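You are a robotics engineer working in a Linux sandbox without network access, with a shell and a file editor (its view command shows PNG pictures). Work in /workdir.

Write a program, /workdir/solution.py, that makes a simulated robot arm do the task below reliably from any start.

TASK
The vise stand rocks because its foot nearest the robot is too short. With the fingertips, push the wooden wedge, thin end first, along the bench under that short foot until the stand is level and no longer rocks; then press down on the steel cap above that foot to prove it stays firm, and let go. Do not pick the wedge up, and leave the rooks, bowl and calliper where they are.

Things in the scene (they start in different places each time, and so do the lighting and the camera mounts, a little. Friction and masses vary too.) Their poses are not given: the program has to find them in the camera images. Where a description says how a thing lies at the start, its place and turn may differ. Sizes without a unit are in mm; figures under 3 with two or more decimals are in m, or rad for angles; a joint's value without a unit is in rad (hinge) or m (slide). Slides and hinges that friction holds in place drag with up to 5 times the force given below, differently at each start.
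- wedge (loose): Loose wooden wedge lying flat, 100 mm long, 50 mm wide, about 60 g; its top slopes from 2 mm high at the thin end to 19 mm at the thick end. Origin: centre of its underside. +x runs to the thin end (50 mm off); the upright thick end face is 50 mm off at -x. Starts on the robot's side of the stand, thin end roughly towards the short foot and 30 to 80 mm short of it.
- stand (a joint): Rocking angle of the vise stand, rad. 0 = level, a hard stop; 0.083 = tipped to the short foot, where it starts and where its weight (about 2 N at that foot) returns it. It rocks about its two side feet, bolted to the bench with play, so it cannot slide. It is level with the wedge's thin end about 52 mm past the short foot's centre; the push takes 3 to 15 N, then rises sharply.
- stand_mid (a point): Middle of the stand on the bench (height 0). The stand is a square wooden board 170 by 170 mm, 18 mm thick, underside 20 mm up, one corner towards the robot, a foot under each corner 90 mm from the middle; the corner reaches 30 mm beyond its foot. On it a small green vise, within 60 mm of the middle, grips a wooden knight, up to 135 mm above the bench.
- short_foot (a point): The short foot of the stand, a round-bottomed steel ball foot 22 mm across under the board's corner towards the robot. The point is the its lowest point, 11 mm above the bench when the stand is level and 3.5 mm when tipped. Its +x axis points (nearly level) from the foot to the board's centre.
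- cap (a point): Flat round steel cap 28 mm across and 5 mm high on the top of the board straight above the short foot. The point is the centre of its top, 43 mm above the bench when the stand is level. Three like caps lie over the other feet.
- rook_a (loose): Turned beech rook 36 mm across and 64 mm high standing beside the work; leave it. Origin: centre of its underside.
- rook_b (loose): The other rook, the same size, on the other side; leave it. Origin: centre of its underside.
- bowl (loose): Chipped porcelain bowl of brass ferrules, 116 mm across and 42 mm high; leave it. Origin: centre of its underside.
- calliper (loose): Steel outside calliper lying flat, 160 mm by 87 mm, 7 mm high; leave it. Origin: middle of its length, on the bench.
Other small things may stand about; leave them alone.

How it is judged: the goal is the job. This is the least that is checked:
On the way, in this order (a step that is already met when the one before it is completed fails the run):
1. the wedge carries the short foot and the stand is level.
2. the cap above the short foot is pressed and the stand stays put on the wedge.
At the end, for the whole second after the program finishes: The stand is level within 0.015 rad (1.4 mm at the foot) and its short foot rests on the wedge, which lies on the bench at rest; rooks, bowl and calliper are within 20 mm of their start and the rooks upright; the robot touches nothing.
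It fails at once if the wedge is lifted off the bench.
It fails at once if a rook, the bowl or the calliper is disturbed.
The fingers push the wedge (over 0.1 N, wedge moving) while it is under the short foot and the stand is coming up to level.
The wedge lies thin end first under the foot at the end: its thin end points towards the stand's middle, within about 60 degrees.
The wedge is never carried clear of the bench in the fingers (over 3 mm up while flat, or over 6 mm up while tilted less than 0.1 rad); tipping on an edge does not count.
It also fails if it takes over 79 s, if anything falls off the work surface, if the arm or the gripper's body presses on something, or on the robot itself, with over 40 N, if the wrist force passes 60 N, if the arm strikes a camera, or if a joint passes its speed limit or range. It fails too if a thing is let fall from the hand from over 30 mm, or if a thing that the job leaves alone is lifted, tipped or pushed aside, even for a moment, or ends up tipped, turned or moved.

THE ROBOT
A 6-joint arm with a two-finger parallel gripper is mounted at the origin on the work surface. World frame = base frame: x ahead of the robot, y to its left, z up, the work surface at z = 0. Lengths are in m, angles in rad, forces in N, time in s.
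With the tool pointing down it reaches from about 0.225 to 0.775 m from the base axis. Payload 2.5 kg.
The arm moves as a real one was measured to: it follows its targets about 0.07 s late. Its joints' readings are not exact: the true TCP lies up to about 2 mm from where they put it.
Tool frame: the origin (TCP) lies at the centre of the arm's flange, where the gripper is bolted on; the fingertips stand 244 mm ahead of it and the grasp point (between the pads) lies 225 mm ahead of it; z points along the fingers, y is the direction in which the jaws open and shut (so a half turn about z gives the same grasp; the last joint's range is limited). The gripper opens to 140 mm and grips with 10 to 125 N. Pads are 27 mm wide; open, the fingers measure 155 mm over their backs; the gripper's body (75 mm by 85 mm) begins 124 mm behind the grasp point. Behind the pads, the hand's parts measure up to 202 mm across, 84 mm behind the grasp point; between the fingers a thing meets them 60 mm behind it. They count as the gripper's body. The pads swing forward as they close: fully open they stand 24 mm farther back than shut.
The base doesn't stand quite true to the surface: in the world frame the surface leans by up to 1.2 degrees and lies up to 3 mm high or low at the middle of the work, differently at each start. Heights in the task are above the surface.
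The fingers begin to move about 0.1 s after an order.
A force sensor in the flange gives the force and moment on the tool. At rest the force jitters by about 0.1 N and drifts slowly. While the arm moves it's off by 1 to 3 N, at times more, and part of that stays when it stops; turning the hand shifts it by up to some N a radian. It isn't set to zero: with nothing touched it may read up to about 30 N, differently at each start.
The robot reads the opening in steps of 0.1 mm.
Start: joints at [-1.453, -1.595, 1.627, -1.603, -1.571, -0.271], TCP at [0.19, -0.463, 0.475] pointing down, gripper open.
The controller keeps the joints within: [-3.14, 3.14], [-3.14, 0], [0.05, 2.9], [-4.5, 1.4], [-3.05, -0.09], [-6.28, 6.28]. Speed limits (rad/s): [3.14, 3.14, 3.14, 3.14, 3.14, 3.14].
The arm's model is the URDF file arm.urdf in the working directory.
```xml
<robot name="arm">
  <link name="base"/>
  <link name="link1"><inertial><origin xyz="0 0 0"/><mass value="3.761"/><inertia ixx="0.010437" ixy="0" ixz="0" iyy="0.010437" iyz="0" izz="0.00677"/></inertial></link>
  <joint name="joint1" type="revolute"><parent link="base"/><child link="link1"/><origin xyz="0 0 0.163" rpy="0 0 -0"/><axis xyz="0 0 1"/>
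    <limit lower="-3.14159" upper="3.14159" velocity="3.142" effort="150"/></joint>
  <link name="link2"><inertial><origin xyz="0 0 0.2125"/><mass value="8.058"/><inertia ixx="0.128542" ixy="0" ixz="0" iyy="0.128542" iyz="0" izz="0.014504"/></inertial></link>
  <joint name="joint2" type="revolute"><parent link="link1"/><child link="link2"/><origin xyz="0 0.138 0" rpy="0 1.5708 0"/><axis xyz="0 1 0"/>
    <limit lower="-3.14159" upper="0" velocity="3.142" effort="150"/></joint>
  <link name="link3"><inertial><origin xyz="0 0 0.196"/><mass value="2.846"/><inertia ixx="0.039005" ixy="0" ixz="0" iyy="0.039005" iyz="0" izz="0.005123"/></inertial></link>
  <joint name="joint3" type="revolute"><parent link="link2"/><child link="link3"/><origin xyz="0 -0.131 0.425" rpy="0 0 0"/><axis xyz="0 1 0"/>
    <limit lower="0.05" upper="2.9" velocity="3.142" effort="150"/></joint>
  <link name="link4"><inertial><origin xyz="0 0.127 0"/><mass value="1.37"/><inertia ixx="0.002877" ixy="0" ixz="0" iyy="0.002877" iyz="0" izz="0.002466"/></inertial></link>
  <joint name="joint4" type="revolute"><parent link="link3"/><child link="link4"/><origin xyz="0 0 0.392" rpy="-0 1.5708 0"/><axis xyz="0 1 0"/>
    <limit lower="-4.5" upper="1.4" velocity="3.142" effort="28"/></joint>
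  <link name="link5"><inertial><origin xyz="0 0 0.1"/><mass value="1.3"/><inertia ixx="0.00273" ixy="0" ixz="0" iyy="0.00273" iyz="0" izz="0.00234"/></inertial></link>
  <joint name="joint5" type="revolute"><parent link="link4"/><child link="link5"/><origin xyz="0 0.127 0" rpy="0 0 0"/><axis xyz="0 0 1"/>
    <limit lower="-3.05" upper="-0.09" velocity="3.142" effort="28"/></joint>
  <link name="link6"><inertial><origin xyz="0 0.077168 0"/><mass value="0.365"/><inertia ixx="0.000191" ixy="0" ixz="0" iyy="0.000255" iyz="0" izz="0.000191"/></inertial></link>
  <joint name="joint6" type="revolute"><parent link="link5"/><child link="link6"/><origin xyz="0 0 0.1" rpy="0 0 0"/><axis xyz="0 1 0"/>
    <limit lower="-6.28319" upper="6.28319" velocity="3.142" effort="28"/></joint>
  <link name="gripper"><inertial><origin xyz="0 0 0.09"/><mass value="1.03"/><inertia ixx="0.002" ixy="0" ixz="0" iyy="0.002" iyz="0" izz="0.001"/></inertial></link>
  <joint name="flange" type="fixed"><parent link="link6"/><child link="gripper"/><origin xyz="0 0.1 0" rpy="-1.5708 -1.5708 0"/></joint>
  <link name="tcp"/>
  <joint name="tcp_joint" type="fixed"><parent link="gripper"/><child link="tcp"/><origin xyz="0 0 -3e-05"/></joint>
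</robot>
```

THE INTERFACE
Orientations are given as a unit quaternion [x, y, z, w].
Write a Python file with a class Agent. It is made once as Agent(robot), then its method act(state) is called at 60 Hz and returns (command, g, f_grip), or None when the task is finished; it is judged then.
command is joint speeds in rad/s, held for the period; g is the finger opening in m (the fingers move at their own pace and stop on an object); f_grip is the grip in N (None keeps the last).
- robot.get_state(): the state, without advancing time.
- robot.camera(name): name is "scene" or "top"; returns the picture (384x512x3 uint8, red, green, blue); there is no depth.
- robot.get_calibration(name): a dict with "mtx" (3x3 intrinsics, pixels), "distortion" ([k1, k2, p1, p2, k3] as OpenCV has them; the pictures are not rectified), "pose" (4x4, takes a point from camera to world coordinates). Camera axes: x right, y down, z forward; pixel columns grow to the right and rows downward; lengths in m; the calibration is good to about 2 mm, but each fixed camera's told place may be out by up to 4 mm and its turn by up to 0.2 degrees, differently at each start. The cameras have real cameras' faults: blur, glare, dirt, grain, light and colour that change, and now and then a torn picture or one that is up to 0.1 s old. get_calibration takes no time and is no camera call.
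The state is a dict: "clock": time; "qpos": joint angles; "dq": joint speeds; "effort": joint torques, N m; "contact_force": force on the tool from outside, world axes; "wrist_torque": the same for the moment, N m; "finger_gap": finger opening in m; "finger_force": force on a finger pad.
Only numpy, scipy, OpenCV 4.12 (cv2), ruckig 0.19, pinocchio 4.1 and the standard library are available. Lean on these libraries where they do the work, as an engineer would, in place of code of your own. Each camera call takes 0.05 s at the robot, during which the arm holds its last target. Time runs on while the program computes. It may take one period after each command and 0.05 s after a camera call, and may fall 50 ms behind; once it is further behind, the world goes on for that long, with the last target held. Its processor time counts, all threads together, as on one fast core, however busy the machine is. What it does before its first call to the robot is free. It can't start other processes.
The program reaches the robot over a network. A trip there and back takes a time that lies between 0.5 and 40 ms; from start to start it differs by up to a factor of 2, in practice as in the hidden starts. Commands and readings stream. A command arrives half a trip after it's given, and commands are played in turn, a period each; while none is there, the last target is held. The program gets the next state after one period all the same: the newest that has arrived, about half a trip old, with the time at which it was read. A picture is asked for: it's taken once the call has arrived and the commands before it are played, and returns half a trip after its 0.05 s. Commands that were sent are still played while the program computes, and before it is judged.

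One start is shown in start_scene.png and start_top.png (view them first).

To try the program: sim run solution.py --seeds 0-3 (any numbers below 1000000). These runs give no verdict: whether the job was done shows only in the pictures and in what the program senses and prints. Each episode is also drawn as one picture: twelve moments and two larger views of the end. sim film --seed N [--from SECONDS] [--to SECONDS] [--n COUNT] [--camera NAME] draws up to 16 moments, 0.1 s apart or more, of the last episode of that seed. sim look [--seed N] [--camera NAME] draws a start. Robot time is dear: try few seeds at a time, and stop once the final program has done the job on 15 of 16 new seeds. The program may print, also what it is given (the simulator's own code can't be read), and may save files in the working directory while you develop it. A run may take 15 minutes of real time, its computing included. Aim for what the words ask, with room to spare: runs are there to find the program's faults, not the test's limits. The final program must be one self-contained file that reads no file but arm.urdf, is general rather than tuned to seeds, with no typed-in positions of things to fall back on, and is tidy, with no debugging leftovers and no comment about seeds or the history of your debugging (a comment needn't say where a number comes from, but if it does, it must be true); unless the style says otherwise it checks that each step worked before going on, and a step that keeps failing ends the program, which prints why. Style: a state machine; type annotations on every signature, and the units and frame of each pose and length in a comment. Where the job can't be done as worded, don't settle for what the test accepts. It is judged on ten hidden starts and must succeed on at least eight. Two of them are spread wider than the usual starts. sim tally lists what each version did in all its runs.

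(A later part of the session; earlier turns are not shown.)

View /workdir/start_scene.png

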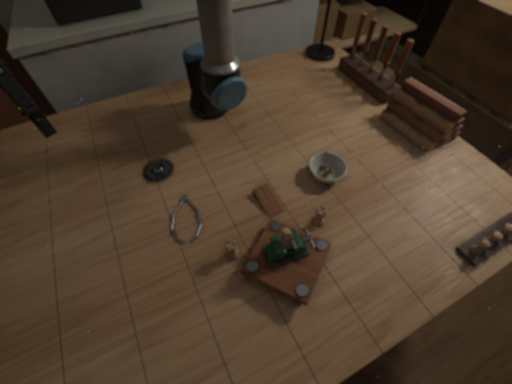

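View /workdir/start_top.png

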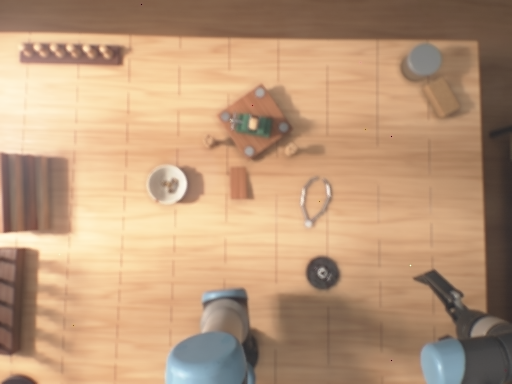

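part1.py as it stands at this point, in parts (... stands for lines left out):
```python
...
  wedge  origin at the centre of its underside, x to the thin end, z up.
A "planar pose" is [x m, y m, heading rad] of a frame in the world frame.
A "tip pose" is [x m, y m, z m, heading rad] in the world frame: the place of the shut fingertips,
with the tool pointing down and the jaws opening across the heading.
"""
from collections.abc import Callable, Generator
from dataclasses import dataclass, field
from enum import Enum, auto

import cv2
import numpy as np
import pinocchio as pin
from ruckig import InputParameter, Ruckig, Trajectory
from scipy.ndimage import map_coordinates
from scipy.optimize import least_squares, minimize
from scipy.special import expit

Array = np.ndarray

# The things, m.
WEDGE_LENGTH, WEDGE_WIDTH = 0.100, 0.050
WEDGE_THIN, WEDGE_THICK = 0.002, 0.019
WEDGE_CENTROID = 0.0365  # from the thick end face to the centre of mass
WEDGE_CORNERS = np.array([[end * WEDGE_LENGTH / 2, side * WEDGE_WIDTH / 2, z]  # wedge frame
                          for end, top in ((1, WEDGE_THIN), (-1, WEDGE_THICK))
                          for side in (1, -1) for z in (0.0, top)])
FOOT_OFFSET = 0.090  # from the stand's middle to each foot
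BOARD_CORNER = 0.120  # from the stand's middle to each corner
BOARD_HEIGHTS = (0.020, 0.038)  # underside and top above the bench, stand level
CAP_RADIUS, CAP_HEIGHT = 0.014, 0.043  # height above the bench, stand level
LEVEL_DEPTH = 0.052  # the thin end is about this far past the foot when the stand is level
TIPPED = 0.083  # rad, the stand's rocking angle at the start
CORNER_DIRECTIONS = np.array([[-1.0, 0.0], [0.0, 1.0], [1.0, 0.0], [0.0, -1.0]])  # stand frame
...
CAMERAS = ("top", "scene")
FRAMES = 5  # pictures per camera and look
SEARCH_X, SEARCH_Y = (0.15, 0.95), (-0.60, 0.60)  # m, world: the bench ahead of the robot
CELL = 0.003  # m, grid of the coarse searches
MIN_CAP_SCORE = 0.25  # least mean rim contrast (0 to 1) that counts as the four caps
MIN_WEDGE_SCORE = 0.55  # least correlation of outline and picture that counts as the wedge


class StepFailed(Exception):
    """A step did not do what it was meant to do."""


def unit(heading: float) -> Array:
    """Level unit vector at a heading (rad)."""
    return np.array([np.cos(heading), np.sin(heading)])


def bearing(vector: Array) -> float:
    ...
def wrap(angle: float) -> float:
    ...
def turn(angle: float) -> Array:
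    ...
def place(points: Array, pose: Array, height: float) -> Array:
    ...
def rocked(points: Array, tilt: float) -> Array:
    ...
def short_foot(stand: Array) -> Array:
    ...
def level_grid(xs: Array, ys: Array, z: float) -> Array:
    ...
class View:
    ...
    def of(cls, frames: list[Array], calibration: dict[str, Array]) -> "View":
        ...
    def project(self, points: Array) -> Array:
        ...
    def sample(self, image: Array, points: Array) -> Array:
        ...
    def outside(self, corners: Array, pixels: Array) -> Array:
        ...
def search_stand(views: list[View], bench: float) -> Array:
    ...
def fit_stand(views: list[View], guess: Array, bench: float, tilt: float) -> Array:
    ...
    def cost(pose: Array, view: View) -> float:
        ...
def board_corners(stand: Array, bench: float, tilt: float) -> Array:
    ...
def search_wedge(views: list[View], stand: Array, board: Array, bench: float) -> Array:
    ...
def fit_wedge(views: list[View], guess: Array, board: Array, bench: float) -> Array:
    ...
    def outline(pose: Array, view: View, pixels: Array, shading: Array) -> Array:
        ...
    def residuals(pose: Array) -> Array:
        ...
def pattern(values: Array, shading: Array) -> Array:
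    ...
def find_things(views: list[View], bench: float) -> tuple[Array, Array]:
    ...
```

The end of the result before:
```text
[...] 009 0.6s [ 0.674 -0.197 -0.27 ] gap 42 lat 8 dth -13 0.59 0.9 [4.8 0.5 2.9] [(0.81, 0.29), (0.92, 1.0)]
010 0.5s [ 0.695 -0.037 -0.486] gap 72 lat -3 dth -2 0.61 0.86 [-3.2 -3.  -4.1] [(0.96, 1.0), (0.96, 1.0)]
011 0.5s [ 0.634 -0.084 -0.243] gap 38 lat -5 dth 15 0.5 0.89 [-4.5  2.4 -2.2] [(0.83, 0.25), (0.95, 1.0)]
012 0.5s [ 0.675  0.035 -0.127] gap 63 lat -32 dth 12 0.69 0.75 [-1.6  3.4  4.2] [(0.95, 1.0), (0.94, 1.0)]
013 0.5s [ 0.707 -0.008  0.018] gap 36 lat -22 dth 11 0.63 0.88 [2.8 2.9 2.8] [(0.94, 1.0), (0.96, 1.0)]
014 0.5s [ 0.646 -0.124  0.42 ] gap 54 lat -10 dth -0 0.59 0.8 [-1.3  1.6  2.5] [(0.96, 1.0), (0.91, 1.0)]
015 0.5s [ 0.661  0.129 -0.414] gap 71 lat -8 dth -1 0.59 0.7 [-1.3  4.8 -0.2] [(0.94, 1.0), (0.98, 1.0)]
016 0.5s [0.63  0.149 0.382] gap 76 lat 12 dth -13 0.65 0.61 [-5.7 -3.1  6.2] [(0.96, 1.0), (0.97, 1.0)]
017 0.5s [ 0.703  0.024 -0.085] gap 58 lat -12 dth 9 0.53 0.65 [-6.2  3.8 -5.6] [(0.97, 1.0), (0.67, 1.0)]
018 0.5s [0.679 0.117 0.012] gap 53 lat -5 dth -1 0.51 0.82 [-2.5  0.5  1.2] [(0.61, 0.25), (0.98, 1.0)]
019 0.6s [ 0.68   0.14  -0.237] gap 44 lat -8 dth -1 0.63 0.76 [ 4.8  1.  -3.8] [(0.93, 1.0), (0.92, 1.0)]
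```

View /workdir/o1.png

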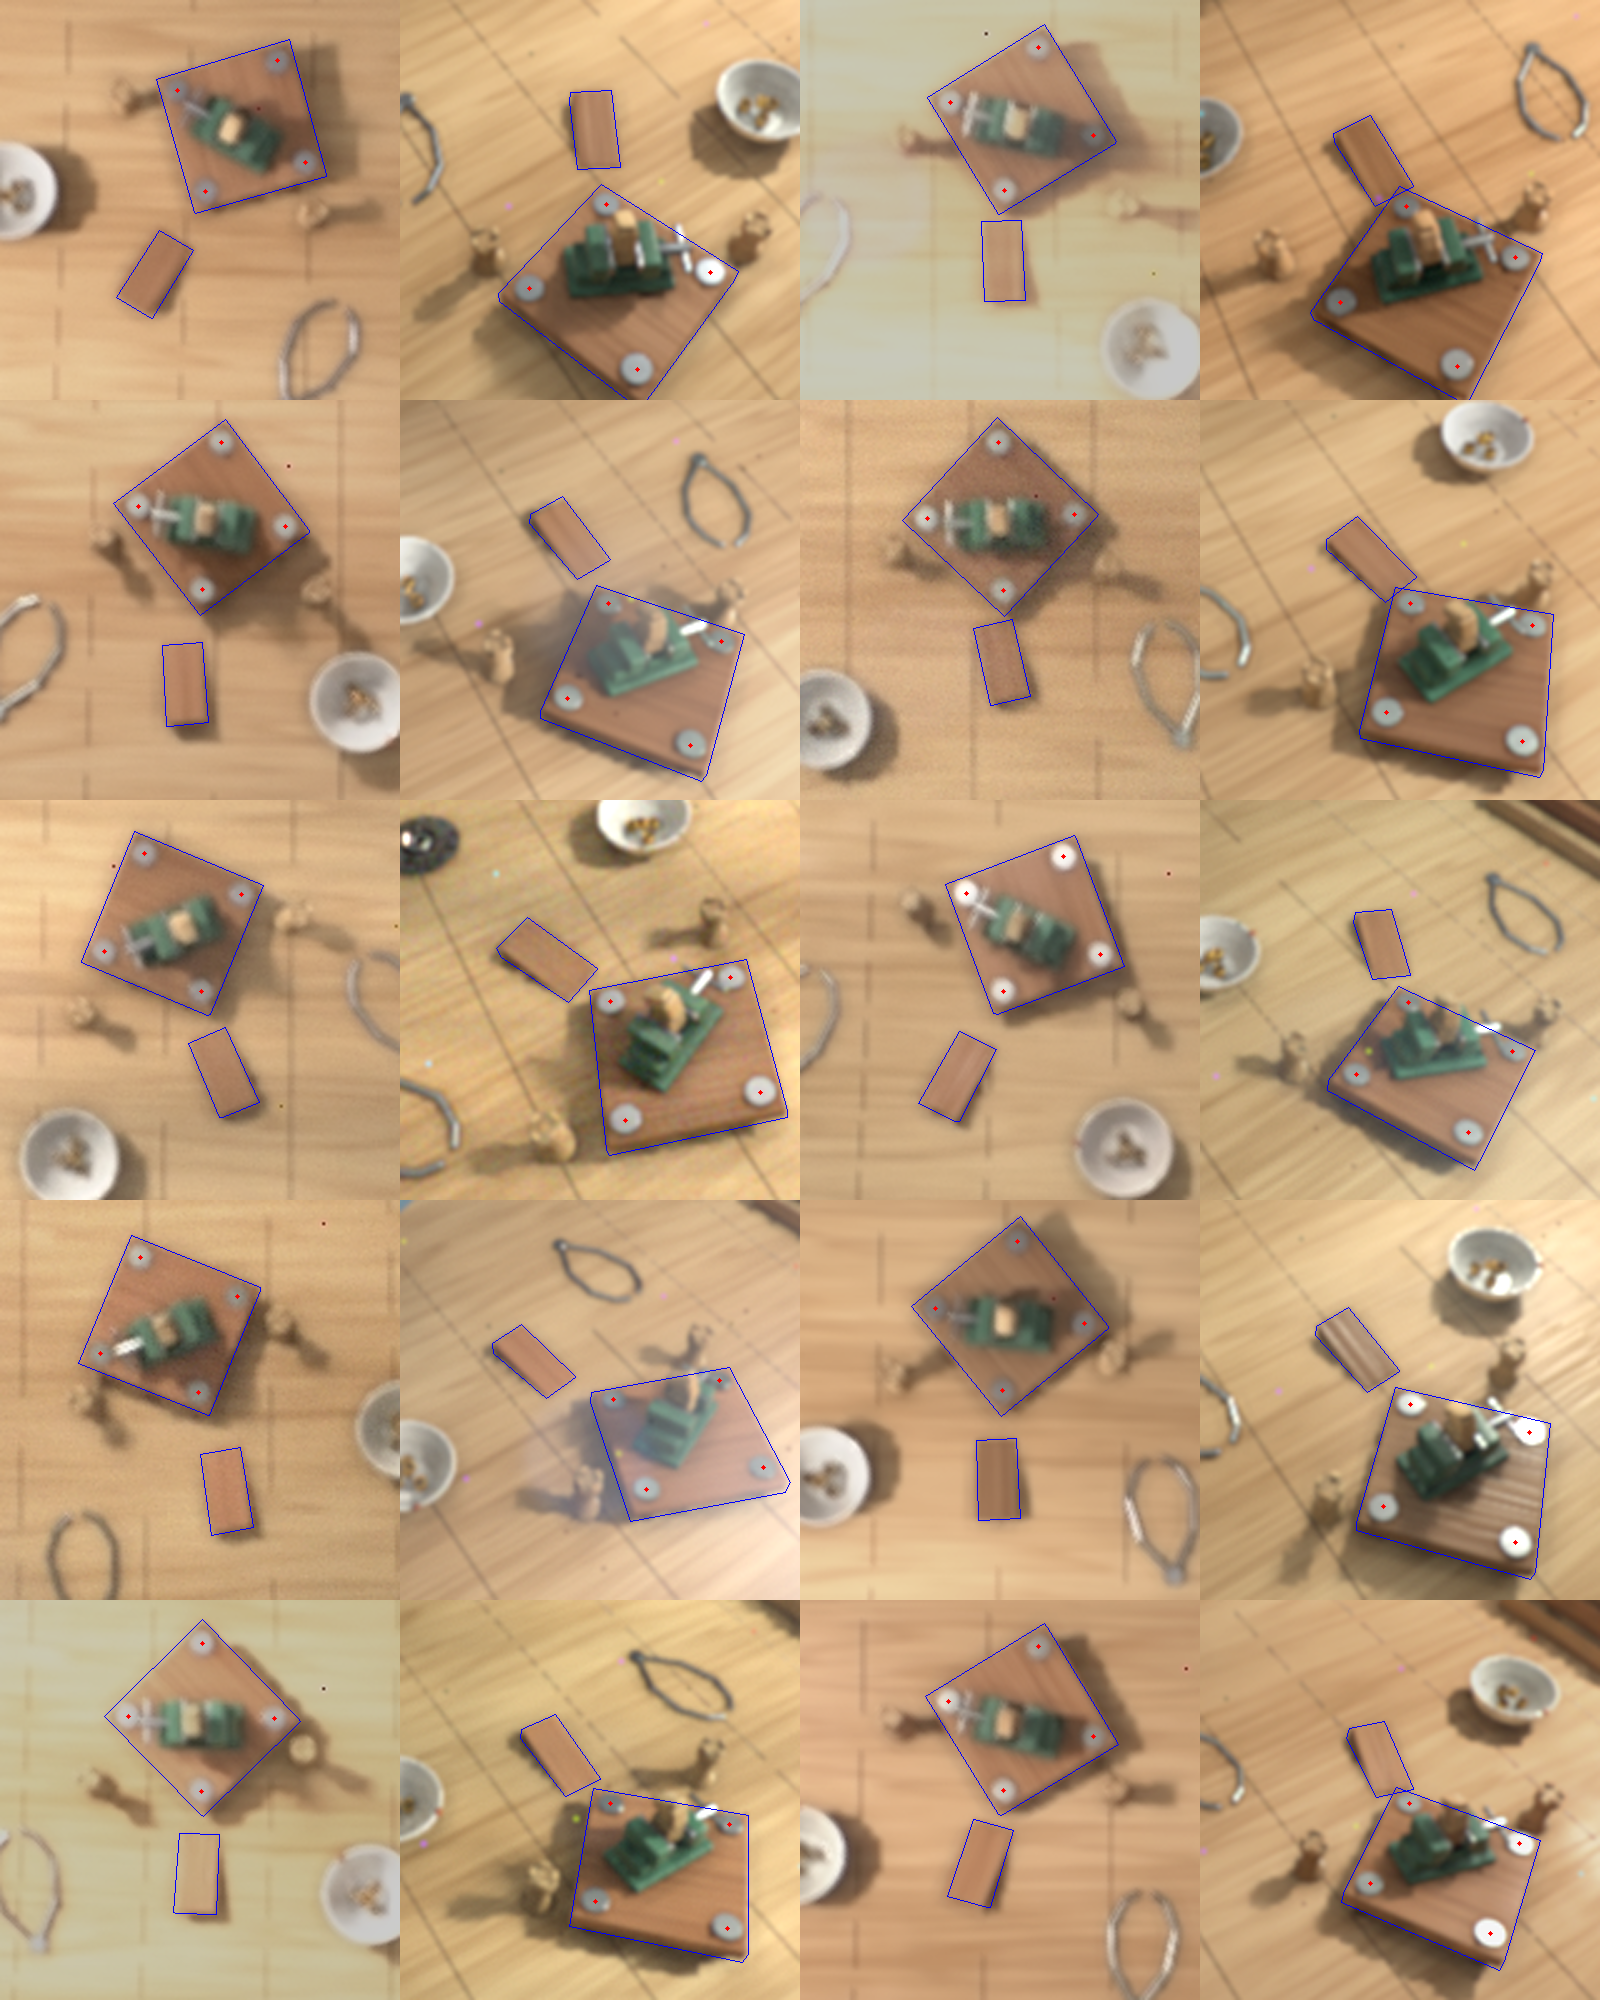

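```bash
cd /workdir; python - <<'E'
s=open('part1.py').read()
s=''.join(l for l in s.splitlines(True) if 'DBG' not in l).rstrip()+'\n'
s=s.replace('''

class StepFailed''','''
# The arm.
PERIOD = 1 / 60  # s
TIP_OFFSET = 0.244  # m, tool z: from the TCP to the shut fingertips
MAX_JOINT_SPEED = 2.2  # rad/s
TRAVEL_SPEED, NEAR_SPEED = 0.45, 0.08  # m/s
TRAVEL_HEIGHT = 0.19  # m, world z of the fingertips: over everything near the work
PUSH_GAP = 0.024  # m: two fingertips this far apart hold the wedge's heading
GRIP = 40.0  # N

# Pushing and pressing.
PAD_HALF_WIDTH = 0.0135  # m, along the push
STANDOFF = 0.018  # m, from the pads to the wedge's thick end when coming down behind it
PUSH_HEIGHT = 0.006  # m, fingertips above the bench
STEER_RADIUS = 0.07  # m, of the wedge's centre of mass while it is steered
STEER_SPEED, DRIVE_SPEED, TOUCH_SPEED = 0.03, 0.015, 0.008  # m/s
AIM_SHORT = 0.012  # m, from the thin end to the foot when the aim is checked
AIM_TOLERANCE, SEAT_TOLERANCE = 0.007, 0.018  # m, from the foot to the wedge's centre line
TOUCH_FORCE, PRESS_FORCE, SEAT_FORCE = 4.0, 12.0, 24.0  # N
COLLISION_FORCE = 25.0  # N, change of wrist force that stops a free move
MAX_TRIES = 3


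class StepFailed''',1)
s+='''

def foot_on_wedge(wedge: Array, foot: Array) -> tuple[float, float]:
    """How far (m) the thin end is past the foot, and how far the foot is left of the centre line.

    `wedge` is a planar pose, `foot` a world xy (m).
    """
    ahead, left = (foot - wedge[:2]) @ turn(wedge[2])
    return float(WEDGE_LENGTH / 2 - ahead), float(left)


def steering_path(wedge: Array, foot: Array) -> tuple[Callable[[float], Array], float]:
    """An arc that turns the wedge (planar pose) to the foot (m, world xy), then a straight.

    Returns the wedge's planar pose as a function of distance pushed (m), and the whole distance.
    """
    lead = WEDGE_LENGTH / 2 - WEDGE_CENTROID  # m, from the centre of mass to the wedge's origin
    start = wedge[:2] - lead * unit(wedge[2])  # m, world: the centre of mass
    ahead, left = (foot - start) @ turn(wedge[2])  # m, wedge axes
    side = 1.0 if left >= 0 else -1.0
    tangent_squared = ahead**2 + (abs(left) - STEER_RADIUS) ** 2 - STEER_RADIUS**2
    if tangent_squared <= 0:
        raise StepFailed("the wedge lies too far off to be steered to the foot")
    tangent = np.sqrt(tangent_squared)  # m, from the arc's end to the foot
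    arc = STEER_RADIUS * (np.arctan2(abs(left) - STEER_RADIUS, ahead) + np.arctan2(STEER_RADIUS, tangent))
    pivot = start + side * STEER_RADIUS * unit(wedge[2] + np.pi / 2)  # m, world

    def pose_at(distance: float) -> Array:
        on_arc = np.clip(distance, 0, arc)
        heading = wedge[2] + side * on_arc / STEER_RADIUS
        centroid = pivot - side * STEER_RADIUS * unit(heading + np.pi / 2)
        return np.append(centroid + (distance - on_arc + lead) * unit(heading), heading)

    return pose_at, arc + max(0.003, tangent - (WEDGE_LENGTH - WEDGE_CENTROID) - AIM_SHORT)


def profile(start: Array, goal: Array, speeds: list[float], accelerations: list[float]) -> list[Array]:
    """Jerk-limited positions, one per period, from rest to rest, in the units of the arguments."""
    request, trajectory = InputParameter(len(start)), Trajectory(len(start))
    request.current_position, request.target_position = list(start), list(goal)
    request.max_velocity, request.max_acceleration = speeds, accelerations
    request.max_jerk = [8 * acceleration for acceleration in accelerations]
    request.synchronization = Synchronization.Phase
    Ruckig(len(start)).calculate(request, trajectory)
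    times = np.append(np.arange(PERIOD, trajectory.duration, PERIOD), trajectory.duration)
    return [np.array(trajectory.at_time(time)[0]) for time in times]


class Arm:
    """Motions of the fingertips. Each is a generator of joint speeds (rad/s), one per period."""

    def __init__(self, state: Reading) -> None:
        self.model = pin.buildModelFromUrdf("arm.urdf")
        self.data = self.model.createData()
        self.frame = self.model.getFrameId("tcp")
        self.state = state
        self.joints = np.array(state["qpos"])  # rad, the commanded joint angles
        self.target = self.tip_pose(self.joints)  # the commanded tip pose
        self.gap = 0.0  # m, the commanded finger opening
        self.force_zero = np.array(state["contact_force"])  # N, world axes

    def tip_pose(self, joints: Array) -> Array:
        """The tip pose at joint angles (rad)."""
        pin.framesForwardKinematics(self.model, self.data, joints)
        tool = self.data.oMf[self.frame]
        return np.append(tool.translation + TIP_OFFSET * tool.rotation[:, 2], bearing(tool.rotation[:, 0]))

    @property
    def tip(self) -> Array:
        """Measured place of the fingertips (m, world)."""
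        return self.tip_pose(np.array(self.state["qpos"]))[:3]

    @property
    def force(self) -> Array:
        """Force on the tool (N, world axes) since the last tare."""
        return self.state["contact_force"] - self.force_zero

    def step(self, target: Array) -> Array:
        """Joint speeds (rad/s) that take the command to a nearby tip pose in one period."""
        rotation = pin.rpy.rpyToMatrix(np.pi, 0.0, float(target[3]))
        goal = pin.SE3(rotation, target[:3] + [0, 0, TIP_OFFSET])  # TCP in the world, m
        joints = self.joints.copy()
        for _ in range(3):
            jacobian = pin.computeFrameJacobian(self.model, self.data, joints, self.frame)
            pin.framesForwardKinematics(self.model, self.data, joints)
            error = pin.log6(self.data.oMf[self.frame].actInv(goal)).vector
            joints += np.linalg.solve(jacobian.T @ jacobian + 1e-6 * np.eye(6), jacobian.T @ error)
        speeds = (joints - self.joints) / PERIOD
        margin = np.minimum(joints - self.model.lowerPositionLimit, self.model.upperPositionLimit - joints)
        if margin.min() < 0.05 or np.abs(speeds).max() > MAX_JOINT_SPEED:
            raise StepFailed("the move is beyond the arm's reach")
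        self.joints, self.target = joints, target.copy()
        return speeds

    def facing(self, heading: float) -> float:
        """The tip heading (rad) nearest the present one that has the jaws across `heading`."""
        return self.target[3] + wrap(2 * (heading - self.target[3])) / 2

    def hold(self, duration: float) -> Motion[Array]:
        """Keep still for a time (s); returns the mean force (N, world axes) of its last half."""
        forces = []
        for _ in range(round(duration / PERIOD)):
            yield np.zeros(6)
            forces.append(self.force)
        return np.mean(forces[len(forces) // 2:], axis=0)

    def tare(self) -> Motion[None]:
        """Come to rest and take the force read there as zero."""
        self.force_zero = self.force_zero + (yield from self.hold(0.4))

    def follow(self, poses: list[Array]) -> Motion[None]:
        """Pass through tip poses, one per period, and fail on meeting an obstacle."""
        limit = np.linalg.norm(self.force) + COLLISION_FORCE
        for pose in poses:
            if np.linalg.norm(self.force) > limit:
                raise StepFailed("the hand met something unexpected")
            yield self.step(pose)

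    def move(self, goal: Array, speed: float) -> Motion[None]:
        """Go straight to a tip pose at up to `speed` (m/s) along each axis."""
        yield from self.follow(profile(self.target, goal, [speed] * 3 + [1.0], [1.2] * 3 + [3.0]))

    def move_to_height(self, z: float, speed: float = TRAVEL_SPEED) -> Motion[None]:
        """Take the fingertips straight up or down to a world height (m)."""
        yield from self.move(np.array([*self.target[:2], z, self.target[3]]), speed)

    def travel(self, goal: Array) -> Motion[None]:
        """Go up, across and down to a tip pose."""
        if self.target[2] < TRAVEL_HEIGHT:
            yield from self.move_to_height(TRAVEL_HEIGHT)
        yield from self.move(np.array([*goal[:2], max(goal[2], TRAVEL_HEIGHT), goal[3]]), TRAVEL_SPEED)
        yield from self.move(goal, TRAVEL_SPEED)

    def push(self, direction: Array, force: float, speed: float, reach: float) -> Motion[bool]:
        """Advance along a unit direction (world), slowing as the resistance nears `force` (N).

        Starts at `speed` (m/s). Returns whether that force was met within `reach` (m).
        """
        travelled, periods_met = 0.0, 0
        while periods_met < 3:
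            if travelled > reach:
                return False
            if np.linalg.norm(self.force) > force + COLLISION_FORCE:
                raise StepFailed("the force on the hand grew too large")
            load = float(-self.force @ direction) / force
            periods_met = periods_met + 1 if load >= 1 else 0
            advance = 0.0 if periods_met else speed * np.clip(1.2 - load, 0.2, 1.0) * PERIOD
            travelled += advance
            yield self.step(self.target + np.append(advance * direction, 0.0))
        return True

    def bear_down(self, force: float, duration: float) -> Motion[float]:
        """Keep up a downward force (N) for a time (s); returns the fingertips' world height (m)."""
        for _ in range(round(duration / PERIOD)):
            rise = np.clip(FORCE_GAIN * (self.force[2] - force), -TOUCH_SPEED, TOUCH_SPEED) * PERIOD
            yield self.step(self.target + [0, 0, rise, 0])
        if abs(self.force[2] - force) > 0.6 * force:
            raise StepFailed(f"the surface under the fingertips does not bear {force:.0f} N")
        return float(self.tip[2])

    def touch_down(self, reach: float) -> Motion[float]:
        """Feel downwards over at most `reach` (m); returns the surface's world height (m)."""
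        yield from self.tare()
        if not (yield from self.push(DOWN, TOUCH_FORCE, TOUCH_SPEED, reach)):
            raise StepFailed("the fingertips found no surface")
        return (yield from self.bear_down(TOUCH_FORCE, 0.5))


class State(Enum):
    SURVEY = auto()
    AIM = auto()
    CHECK_AIM = auto()
    DRIVE = auto()
    CHECK_SEAT = auto()
    PRESS = auto()
    WITHDRAW = auto()
    DONE = auto()


class Agent:
    """The state machine. Each state is a motion that returns the next state."""

    def __init__(self, robot: Any) -> None:
        self.robot = robot
        self.arm = Arm(robot.get_state())
        self.park = self.arm.target.copy()  # tip pose at the start, out of the cameras' way
        self.views: list[View] = []
        self.stand = np.zeros(3)  # planar pose
        self.wedge = np.zeros(3)  # planar pose
        self.tilt = TIPPED  # rad, the stand's expected rocking angle
        self.touches: list[Array] = []  # m, world: points of the bench felt by the fingertips
        self.machine = self.run()

    def act(self, state: Reading) -> tuple[Array, float, float] | None:
        """Joint speeds (rad/s), finger opening (m) and grip (N), or None when finished."""
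        self.arm.state = state
        speeds = next(self.machine, None)
        return None if speeds is None else (speeds, self.arm.gap, GRIP)

    def run(self) -> Motion[None]:
        """Run the states. A failed one leads to its recovery state, until it has failed too often."""
        table = {
            State.SURVEY: (self.survey, State.SURVEY),
            State.AIM: (self.aim, State.SURVEY),
            State.CHECK_AIM: (self.check_aim, State.SURVEY),
            State.DRIVE: (self.drive, State.CHECK_SEAT),
            State.CHECK_SEAT: (self.check_seat, State.DRIVE),
            State.PRESS: (self.press, State.DRIVE),
            State.WITHDRAW: (self.withdraw, State.DONE),
        }
        failures = dict.fromkeys(table, 0)
        state = State.SURVEY
        while state is not State.DONE:
            action, recovery = table[state]
            try:
                state = yield from action()
            except StepFailed as reason:
                failures[state] += 1
                give_up = failures[state] >= MAX_TRIES
                self.report(f"{state.name} failed: {reason}" + ("; giving up" if give_up else ""))
                state = State.WITHDRAW if give_up else recovery

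    def report(self, text: str) -> None:
        print(f"[{self.arm.state['clock']:4.1f} s] {text}")

    # What is known about the scene.

    def bench_height(self, xy: Array) -> float:
        """World height (m) of the bench at a world xy (m), from the points felt so far."""
        if not self.touches:
            return 0.0
        mean = np.mean(self.touches, axis=0)
        spread = np.array(self.touches) - mean
        along = spread[:, :2] @ unit(self.wedge[2])  # m, along the line of the push
        slope = along @ spread[:, 2] / (along @ along + 0.005**2)  # damped for close points
        return float(mean[2] + np.clip(slope, -MAX_LEAN, MAX_LEAN) * (xy - mean[:2]) @ unit(self.wedge[2]))

    def look(self) -> Motion[None]:
        """Take the arm out of the way and get new views."""
        yield from self.arm.travel(self.park)
        self.views = [View.of([self.robot.camera(name) for _ in range(FRAMES)],
                              self.robot.get_calibration(name)) for name in CAMERAS]

    def refit(self) -> None:
        """Update the stand's and the wedge's poses from the latest views and bench height."""
        under_stand, under_wedge = self.bench_height(self.stand[:2]), self.bench_height(self.wedge[:2])
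        self.stand = fit_stand(self.views, self.stand, under_stand, self.tilt)
        board = board_corners(self.stand, under_stand, self.tilt)
        self.wedge = fit_wedge(self.views, self.wedge, board, under_wedge)

    def progress(self) -> tuple[float, float]:
        """Report and return the wedge's depth past the foot and its sideways miss (m)."""
        depth, left = foot_on_wedge(self.wedge, short_foot(self.stand))
        self.report(f"thin end {depth * 1e3:.1f} mm past the foot, {left * 1e3:.1f} mm off line")
        return depth, abs(left)

    def pusher_pose(self, wedge: Array, clearance: float = 0.0) -> Array:
        """Tip pose at pushing height, `clearance` (m) behind a wedge at a planar pose."""
        xy = wedge[:2] - (WEDGE_LENGTH / 2 + PAD_HALF_WIDTH + clearance) * unit(wedge[2])
        return np.array([*xy, self.bench_height(xy) + PUSH_HEIGHT, self.arm.facing(wedge[2])])

    # Motions that several states share.

    def feel_bench(self) -> Motion[None]:
        """Come down behind the wedge, touch the bench, and rise to pushing height."""
        doubt = 0.005 if self.touches else 0.014  # m, in the bench's height
        self.arm.gap = 0.0
        yield from self.arm.travel(self.pusher_pose(self.wedge, STANDOFF) + [0, 0, doubt - PUSH_HEIGHT, 0])
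        height = yield from self.arm.touch_down(2 * doubt)
        self.touches.append(np.append(self.arm.tip[:2], height))
        yield from self.arm.move_to_height(height + PUSH_HEIGHT, NEAR_SPEED)

    def get_behind_wedge(self) -> Motion[None]:
        """Set the parted fingertips just behind the wedge's thick end."""
        yield from self.feel_bench()
        self.refit()
        self.arm.gap = PUSH_GAP
        yield from self.arm.move(self.pusher_pose(self.wedge, RUN_UP), NEAR_SPEED)
        yield from self.arm.tare()

    def back_off(self) -> Motion[None]:
        """Draw the fingertips straight back, so that they cannot lift the wedge as they rise."""
        yield from self.arm.move(self.arm.target - [*(RUN_UP * unit(self.wedge[2])), 0, 0], NEAR_SPEED)

    # The states.

    def survey(self) -> Motion[State]:
        """Find the stand and the wedge."""
        yield from self.look()
        self.stand, self.wedge = find_things(self.views, self.bench_height(self.wedge[:2]))
        self.progress()
        return State.AIM

    def aim(self) -> Motion[State]:
        """Steer the wedge until it points at the short foot from just in front of it."""
        yield from self.get_behind_wedge()
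        pose_at, length = steering_path(self.wedge, short_foot(self.stand))
        distances = profile(np.array([-RUN_UP]), np.array([length]), [STEER_SPEED], [0.2])
        yield from self.arm.follow([self.pusher_pose(pose_at(distance)) for distance, in distances])
        self.wedge = pose_at(length)
        yield from self.back_off()
        return State.CHECK_AIM

    def check_aim(self) -> Motion[State]:
        """See that the wedge's centre line runs through the foot."""
        yield from self.look()
        self.refit()
        _, miss = self.progress()
        if miss > AIM_TOLERANCE:
            raise StepFailed("the wedge does not point at the foot")
        return State.DRIVE

    def drive(self) -> Motion[State]:
        """Push the wedge under the foot until the stand meets its stop and the force rises."""
        yield from self.get_behind_wedge()
        ahead, here = unit(self.wedge[2]), self.arm.target[:2]
        direction = np.append(ahead, self.bench_height(here + ahead) - self.bench_height(here))
        depth, _ = foot_on_wedge(self.wedge, short_foot(self.stand))
        seated = yield from self.arm.push(direction, SEAT_FORCE, DRIVE_SPEED, RUN_UP + LEVEL_DEPTH - depth + 0.012)
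        moved = (self.arm.tip[:2] - self.pusher_pose(self.wedge)[:2]) @ ahead  # m
        self.wedge[:2] += moved * ahead
        self.progress()
        yield from self.back_off()
        self.tilt = 0.0
        if not seated:
            raise StepFailed("the push never met the stand's stop")
        return State.CHECK_SEAT

    def check_seat(self) -> Motion[State]:
        """See that the wedge lies squarely and deep enough under the foot."""
        yield from self.look()
        self.refit()
        depth, miss = self.progress()
        if miss > SEAT_TOLERANCE or depth < LEVEL_DEPTH - 0.006:
            raise StepFailed("the wedge is not home under the foot")
        return State.PRESS

    def press(self) -> Motion[State]:
        """Press the cap: it must stand at the level stand's height and not give way."""
        yield from self.feel_bench()
        cap = short_foot(self.stand)  # m, world xy
        bench = self.bench_height(cap)
        above = bench + CAP_HEIGHT + 0.008  # m, world z
        yield from self.arm.move_to_height(above)
        yield from self.arm.move(np.array([*cap, above, self.arm.facing(self.stand[2])]), NEAR_SPEED)
        before = yield from self.arm.touch_down(0.02)
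        yield from self.arm.bear_down(PRESS_FORCE, 2.0)
        after = yield from self.arm.bear_down(TOUCH_FORCE, 1.0)
        yield from self.arm.move_to_height(above, NEAR_SPEED)
        self.report(f"cap {(after - bench) * 1e3:.2f} mm above the bench; "
                    f"{PRESS_FORCE:.0f} N sank it by {(before - after) * 1e3:.2f} mm")
        return State.WITHDRAW

    def withdraw(self) -> Motion[State]:
        """Let go and rise clear of everything."""
        yield from self.arm.move_to_height(max(self.arm.target[2], TRAVEL_HEIGHT))
        yield from self.arm.hold(0.2)
        return State.DONE
'''
s=s.replace("Ruckig, Trajectory\n","Ruckig, Synchronization, Trajectory\n").replace("from enum import Enum, auto\n","from enum import Enum, auto\nfrom typing import Any, TypeVar\n")
s=s.replace("Array = np.ndarray\n","Array = np.ndarray\nReading = dict[str, Any]\nResult = TypeVar(\"Result\")\nMotion = Generator[Array, None, Result]  # yields joint speeds (rad/s), returns a result\n")
s=s.replace("MAX_TRIES = 3\n","FORCE_GAIN = 0.0002  # m/s per N of force error\nRUN_UP = 0.010  # m, from the pads to the thick end before and after a push\nMAX_LEAN = 0.022  # rad, of the bench\nDOWN = np.array([0.0, 0.0, -1.0])  # world axes\nMAX_TRIES = 3\n")
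open('solution.py','w').write(s)
E
cat > devtail.py <<'E'

import pickle
_A=Agent
class Agent(_A):
    def __init__(s,r):
        s.log=[];s.looks=[];s.fits=[]
        super().__init__(r); s.tag='%.5f'%r.get_calibration('top')['pose'][0][3]
    def look(s):
        yield from super().look()
        s.looks.append([(v.calibration,v.redness,v.clipped) for v in s.views])
    def refit(s):
        w=s.wedge.copy(); st=s.stand.copy()
        s.fits.append((len(s.looks)-1,st,w,s.bench_height(st[:2]),s.bench_height(w[:2]),s.tilt))
        super().refit()
        print('   refit dw',np.round((s.wedge-w)*1e3,1),'ds',np.round((s.stand-st)*1e3,1),'shift',np.round(s.views[0].shift[:2]*1e3,1),'rel deg %.0f'%np.degrees(s.wedge[2]-s.stand[2]))
    def act(s,st):
        o=super().act(st)
        s.log.append(np.r_[st['clock'],s.arm.target,s.arm.tip,s.arm.force,st['finger_gap'],st['wrist_torque']])
        if o is None:
            print('tag',s.tag,'touch',np.round(np.array(s.touches)*1e3,2).tolist())
            pickle.dump((np.array(s.log),s.looks,s.fits,s.wedge),open('data/r_%s.pkl'%s.tag,'wb'))
        return o
E
cat solution.py devtail.py > dev.py; sim run dev.py --seeds 4
```

```text
seed 4: ran (41.24 s, 0.67 s of it while the program computed)
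  peaks (forces smoothed over 0.04 s; joint_speed as a share of its limit): {'wrist_N': 33.29, 'joint_speed': 0.44}
  printed:
    [ 0.0 s] thin end -53.3 mm past the foot, -36.4 mm off line
       refit dw [ 0.7 -0.7 -0.8] ds [ 0.1 -0.5  0.2] shift [-2.  -0.5] rel deg 14
       refit dw [ 1.9  2.1 -2.8] ds [-0.1  0.1 -0.2] shift [-1.9 -0.5] rel deg -5
    [12.2 s] thin end -11.2 mm past the foot, -2.5 mm off line
       refit dw [-0.4  0.5 -2.5] ds [-0.1  0.4  0. ] shift [-0.9 -1. ] rel deg -5
    [24.0 s] thin end 58.2 mm past the foot, -2.3 mm off line
       refit dw [-1.3  2.2 20.6] ds [-0.1  0.  -0.4] shift [-0.9 -1.1] rel deg -4
    [26.8 s] thin end 56.2 mm past the foot, -3.5 mm off line
    [38.9 s] cap 43.28 mm above the bench; 12 N sank it by -0.03 mm
    tag 0.40298 touch [[442.78, 30.7, 4.05], [495.3, 34.66, 3.49], [553.72, 2.02, 3.07]]
seed 4 drawn, picture: /workdir/pics/film_21_4.png
1 run
```

View /workdir/pics/film_21_4.png

```bash
cd /workdir; python -c "import matplotlib" ; cat > pl.py <<'E'
import pickle,sys,numpy as np,cv2
ims=[]
for tag in sys.argv[1:]:
    L,_,_,w=pickle.load(open('data/r_%s.pkl'%tag,'rb'))
    u=np.array([np.cos(w[2]),np.sin(w[2])]);n=np.array([-u[1],u[0]])
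    im=np.full((420,1900,3),255,np.uint8); X=L[:,0]*42
    for f in range(-20,45,5): cv2.line(im,(0,280-6*f),(1900,280-6*f),(220,220,220)); cv2.putText(im,str(f),(0,280-6*f),0,.4,(0,0,0))
    for t in range(0,46,2): cv2.putText(im,str(t),(t*42,415),0,.4,(0,0,0))
    for y,c in((-L[:,8:10]@u,(0,0,255)),(L[:,8:10]@n,(0,160,0)),(L[:,10],(255,0,0))):
        cv2.polylines(im,[np.c_[X,280-6*y].astype(np.int32)],False,c)
    ims.append(im)
cv2.imwrite('o.png',np.vstack(ims))
E
python pl.py 0.40298; python - <<'E'
import pickle,numpy as np
np.set_printoptions(precision=2,suppress=True,linewidth=200)
L=pickle.load(open('/workdir/data/r_0.40298.pkl','rb'))[0]; L[:,1:8]*=1e3
print(L[(L[:,0]>22.8)&(L[:,0]<24.5)][::3,:11]);print(L[(L[:,0]>33.9)&(L[:,0]<38.8)][::6,:11])
E
```

View /workdir/o.png

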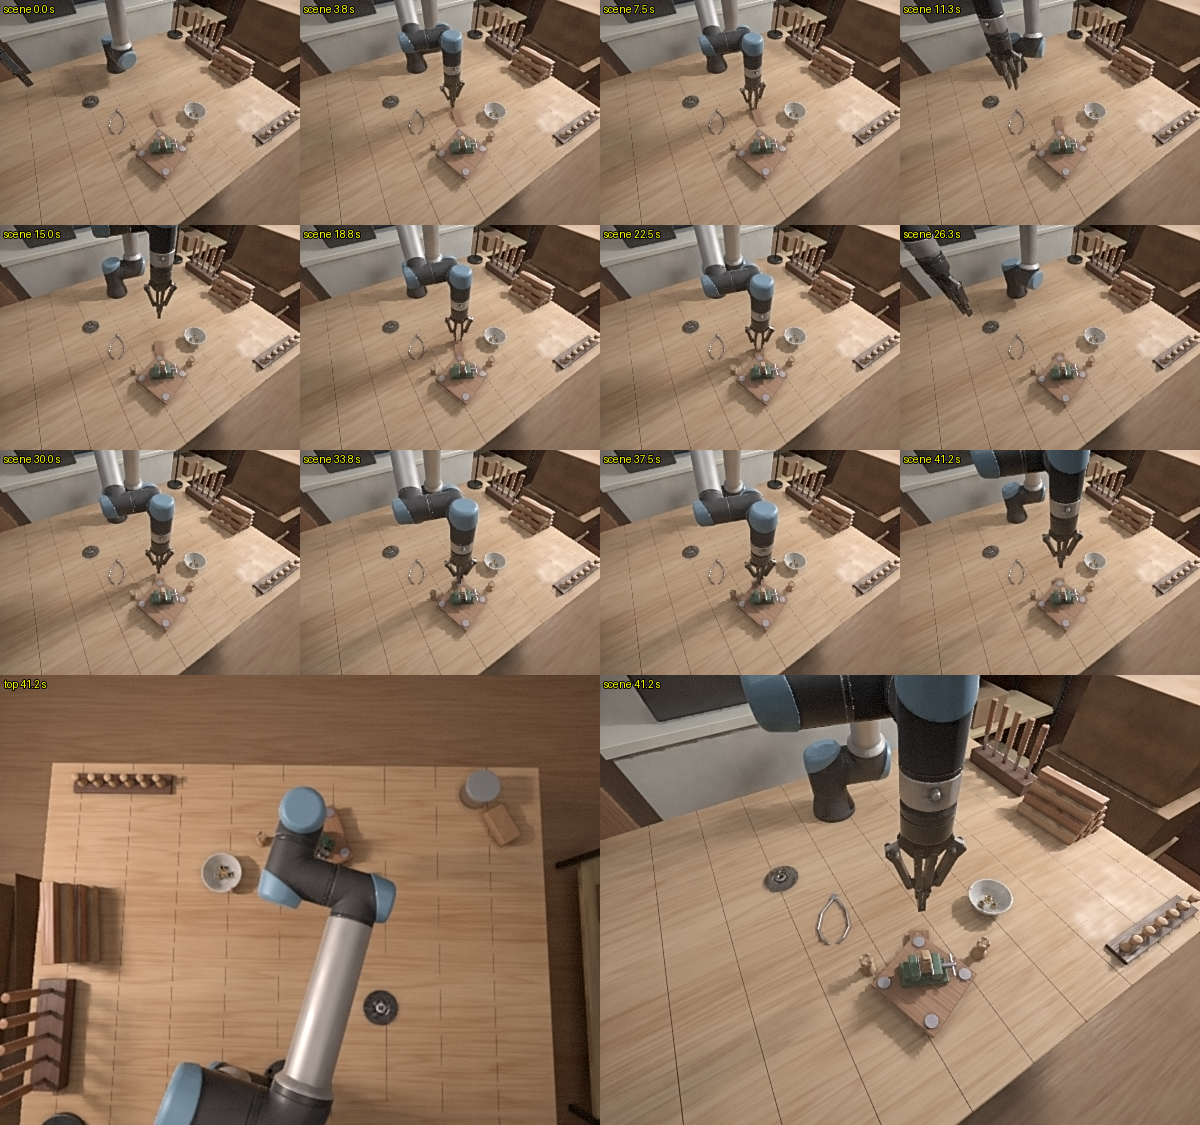

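```text
[[  22.81  560.66   -1.44    8.57 -510.25  559.15   -0.48    8.66   -2.76    1.57    3.19]
 [  22.86  561.31   -1.8     8.56 -510.25  559.81   -0.85    8.67   -2.48    1.31    2.87]
 [  22.91  561.97   -2.17    8.55 -510.25  560.46   -1.22    8.65   -1.85    1.47    3.2 ]
 [  22.96  562.62   -2.54    8.54 -510.25  561.11   -1.59    8.64   -1.67    1.27    2.55]
 [  23.01  563.27   -2.9     8.53 -510.25  561.76   -1.95    8.63   -2.26    1.67    3.02]
 [  23.06  563.93   -3.27    8.52 -510.25  562.43   -2.32    8.63   -2.3     1.6     3.28]
 [  23.11  564.58   -3.63    8.51 -510.25  563.08   -2.68    8.61   -2.12    1.63    3.19]
 [  23.16  565.24   -4.      8.5  -510.25  563.73   -3.05    8.6    -2.66    1.5     2.83]
 [  23.21  565.89   -4.37    8.5  -510.25  564.39   -3.42    8.58   -2.39    1.66    3.09]
 [  23.26  566.55   -4.73    8.49 -510.25  565.04   -3.79    8.58   -2.48    1.14    3.29]
 [  23.31  567.2    -5.1     8.48 -510.25  565.69   -4.16    8.56   -2.47    1.59    3.03]
 [  23.36  567.86   -5.47    8.47 -510.25  566.35   -4.52    8.56   -2.38    1.46    2.94]
 [  23.41  568.51   -5.83    8.46 -510.25  567.     -4.89    8.55   -2.36    1.27    2.78]
 [  23.46  569.16   -6.2     8.45 -510.25  567.66   -5.26    8.54   -2.4     1.19    2.99]
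 [  23.51  569.82   -6.57    8.44 -510.25  568.31   -5.63    8.53   -1.84    1.41    2.47]
 [  23.56  570.47   -6.93    8.43 -510.25  568.97   -5.99    8.53   -1.96    1.69    2.73]
 [  23.61  571.11   -7.29    8.42 -510.25  569.52   -6.27    8.5    -5.56    2.88    6.17]
 [  23.66  571.66   -7.6     8.41 -510.25  569.97   -6.49    8.49   -8.99    4.16    9.17]
 [  23.71  572.11   -7.85    8.41 -510.25  570.36   -6.67    8.49  -12.36    5.42   12.5 ]
 [  23.76  572.47   -8.05    8.4  -510.25  570.7    -6.79    8.47  -14.95    6.73   15.19]
 [  23.81  572.76   -8.21    8.4  -510.25  570.98   -6.91    8.47  -17.3     7.52   17.21]
 [  23.86  572.99   -8.34    8.39 -510.25  571.21   -7.02    8.47  -18.57    8.49   18.69]
 [  23.91  573.18   -8.45    8.39 -510.25  571.39   -7.08    8.48  -20.31    9.29   20.5 ]
 [  23.96  573.33   -8.53    8.39 -510.25  571.53   -7.13    8.48  -21.22    9.36   20.92]
 [  24.01  573.38   -8.56    8.39 -510.25  571.65   -7.19    8.48  -22.27   10.28   21.82]
 [  24.06  573.32   -8.52    8.39 -510.25  571.73   -7.22    8.48  -23.03   10.24   22.92]
 [  24.11  572.45   -8.04    8.39 -510.25  571.76   -7.23    8.48  -22.8    10.35   22.35]
 [  24.16  570.16   -6.76    8.39 -510.25  571.73   -7.17    8.51  -20.28    9.22   20.3 ]
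 [  24.21  567.38   -5.2     8.39 -510.25  571.34   -6.97    8.48   -7.09    4.34    6.95]
 [  24.26  565.3    -4.04    8.39 -510.25  570.33   -6.64    8.55    0.69   -0.11   -0.22]
 [  24.31  564.67   -3.68    8.39 -510.25  567.92   -5.45    8.47    0.06    0.43   -0.08]
 [  24.36  564.65   -3.67    8.4  -510.25  565.77   -4.26    8.39   -0.26    0.59   -0.62]
 [  24.41  564.65   -3.67    8.86 -510.25  564.88   -3.73    8.46   -0.02    0.41    0.32]
 [  24.46  564.65   -3.67   10.93 -510.25  564.64   -3.62    8.48    0.33    0.34   -0.23]]
[[  33.91  618.51  -36.51   53.39 -423.59  618.51  -36.52   53.37   -0.11   -0.63   -0.25]
 [  34.01  618.51  -36.51   52.99 -423.59  618.52  -36.51   53.4     0.02   -0.19    0.08]
 [  34.11  618.51  -36.51   52.19 -423.59  618.55  -36.52   53.08    0.2    -0.07   -0.38]
 [  34.21  618.51  -36.51   51.39 -423.59  618.52  -36.51   52.28   -0.21    0.02    0.02]
 [  34.31  618.51  -36.51   50.59 -423.59  618.52  -36.52   51.46    0.23    0.05    0.2 ]
 [  34.41  618.51  -36.51   49.79 -423.59  618.51  -36.51   50.66   -0.35   -0.13    0.02]
 [  34.51  618.51  -36.51   48.99 -423.59  618.51  -36.51   49.86   -0.07   -0.02    0.1 ]
 [  34.61  618.51  -36.51   48.19 -423.59  618.51  -36.51   49.05    0.09    0.04    0.64]
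 [  34.71  618.51  -36.51   47.39 -423.59  618.51  -36.5    48.26   -0.08   -0.1     0.65]
 [  34.81  618.51  -36.51   46.59 -423.59  618.52  -36.51   47.46    0.3    -0.01   -0.12]
 [  34.91  618.51  -36.51   45.79 -423.59  618.52  -36.51   46.66   -0.19   -0.09    0.05]
 [  35.01  618.51  -36.51   44.99 -423.59  618.5   -36.52   45.85    0.33   -0.24    0.25]
 [  35.11  618.51  -36.51   44.92 -423.59  618.58  -36.54   45.54   -5.28    0.99   12.72]
 [  35.21  618.51  -36.51   45.07 -423.59  618.57  -36.53   45.57   -4.54    0.75    9.97]
 [  35.31  618.51  -36.51   45.16 -423.59  618.57  -36.55   45.6    -3.46    0.53    8.05]
 [  35.41  618.51  -36.51   45.23 -423.59  618.56  -36.54   45.61   -3.31    0.67    6.92]
 [  35.51  618.51  -36.51   45.28 -423.59  618.56  -36.53   45.63   -2.89    0.5     6.4 ]
 [  35.61  618.51  -36.51   45.26 -423.59  618.56  -36.53   45.64   -2.42    0.41    5.51]
 [  35.71  618.51  -36.51   45.14 -423.59  618.57  -36.53   45.64   -2.93    0.56    6.44]
 [  35.81  618.51  -36.51   45.05 -423.59  618.56  -36.54   45.6    -3.51    0.68    7.83]
 [  35.91  618.51  -36.51   44.99 -423.59  618.57  -36.53   45.58   -4.05    0.76    9.09]
 [  36.01  618.51  -36.51   44.94 -423.59  618.57  -36.54   45.58   -4.36    0.55   10.  ]
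 [  36.11  618.51  -36.51   44.91 -423.59  618.57  -36.54   45.56   -4.73    1.25   10.83]
 [  36.21  618.51  -36.51   44.88 -423.59  618.58  -36.53   45.56   -4.95    0.98   10.82]
 [  36.31  618.51  -36.51   44.86 -423.59  618.59  -36.54   45.57   -4.89    1.28   11.05]
 [  36.41  618.51  -36.51   44.85 -423.59  618.58  -36.54   45.56   -5.02    0.99   10.99]
 [  36.51  618.51  -36.51   44.83 -423.59  618.59  -36.54   45.56   -4.93    1.3    11.43]
 [  36.61  618.51  -36.51   44.83 -423.59  618.59  -36.54   45.56   -5.17    1.05   11.64]
 [  36.71  618.51  -36.51   44.82 -423.59  618.59  -36.54   45.56   -5.21    1.19   11.56]
 [  36.81  618.51  -36.51   44.82 -423.59  618.58  -36.53   45.54   -5.24    1.08   11.8 ]
 [  36.91  618.51  -36.51   44.81 -423.59  618.58  -36.53   45.54   -5.11    0.89   11.75]
 [  37.01  618.51  -36.51   44.81 -423.59  618.58  -36.53   45.55   -5.28    1.12   11.47]
 [  37.11  618.51  -36.51   44.81 -423.59  618.58  -36.54   45.55   -5.28    1.41   11.83]
 [  37.21  618.51  -36.51   44.8  -423.59  618.58  -36.55   45.55   -5.17    1.59   12.14]
 [  37.31  618.51  -36.51   44.8  -423.59  618.59  -36.54   45.55   -5.26    1.32   11.8 ]
 [  37.41  618.51  -36.51   44.8  -423.59  618.57  -36.53   45.53   -5.48    1.2    11.8 ]
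 [  37.51  618.51  -36.51   44.8  -423.59  618.58  -36.54   45.54   -5.51    1.34   12.08]
 [  37.61  618.51  -36.51   44.85 -423.59  618.58  -36.54   45.55   -5.48    1.01   11.91]
 [  37.71  618.51  -36.51   45.   -423.59  618.59  -36.53   45.58   -4.77    1.03   10.32]
 [  37.81  618.51  -36.51   45.11 -423.59  618.57  -36.53   45.59   -3.91    1.      8.7 ]
 [  37.91  618.51  -36.51   45.19 -423.59  618.57  -36.54   45.61   -3.53    0.68    7.3 ]
 [  38.01  618.51  -36.51   45.24 -423.59  618.56  -36.54   45.62   -2.97    0.91    6.47]
 [  38.11  618.51  -36.51   45.28 -423.59  618.55  -36.54   45.63   -2.38    0.79    5.84]
 [  38.21  618.51  -36.51   45.32 -423.59  618.56  -36.52   45.64   -2.52    0.57    5.54]
 [  38.31  618.51  -36.51   45.34 -423.59  618.55  -36.53   45.65   -1.97    0.61    5.3 ]
 [  38.41  618.51  -36.51   45.36 -423.59  618.55  -36.53   45.65   -1.96    0.29    4.99]
 [  38.51  618.51  -36.51   45.37 -423.59  618.55  -36.52   45.65   -2.1     0.47    4.59]
 [  38.61  618.51  -36.51   45.44 -423.59  618.54  -36.53   45.66   -1.75    0.41    4.41]
 [  38.71  618.51  -36.51   48.53 -423.59  618.5   -36.51   45.71   -0.32    0.39    1.59]]
Traceback (most recent call last):
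  File "<string>", line 1, in <module>
    import matplotlib
ModuleNotFoundError: No module named 'matplotlib'
```

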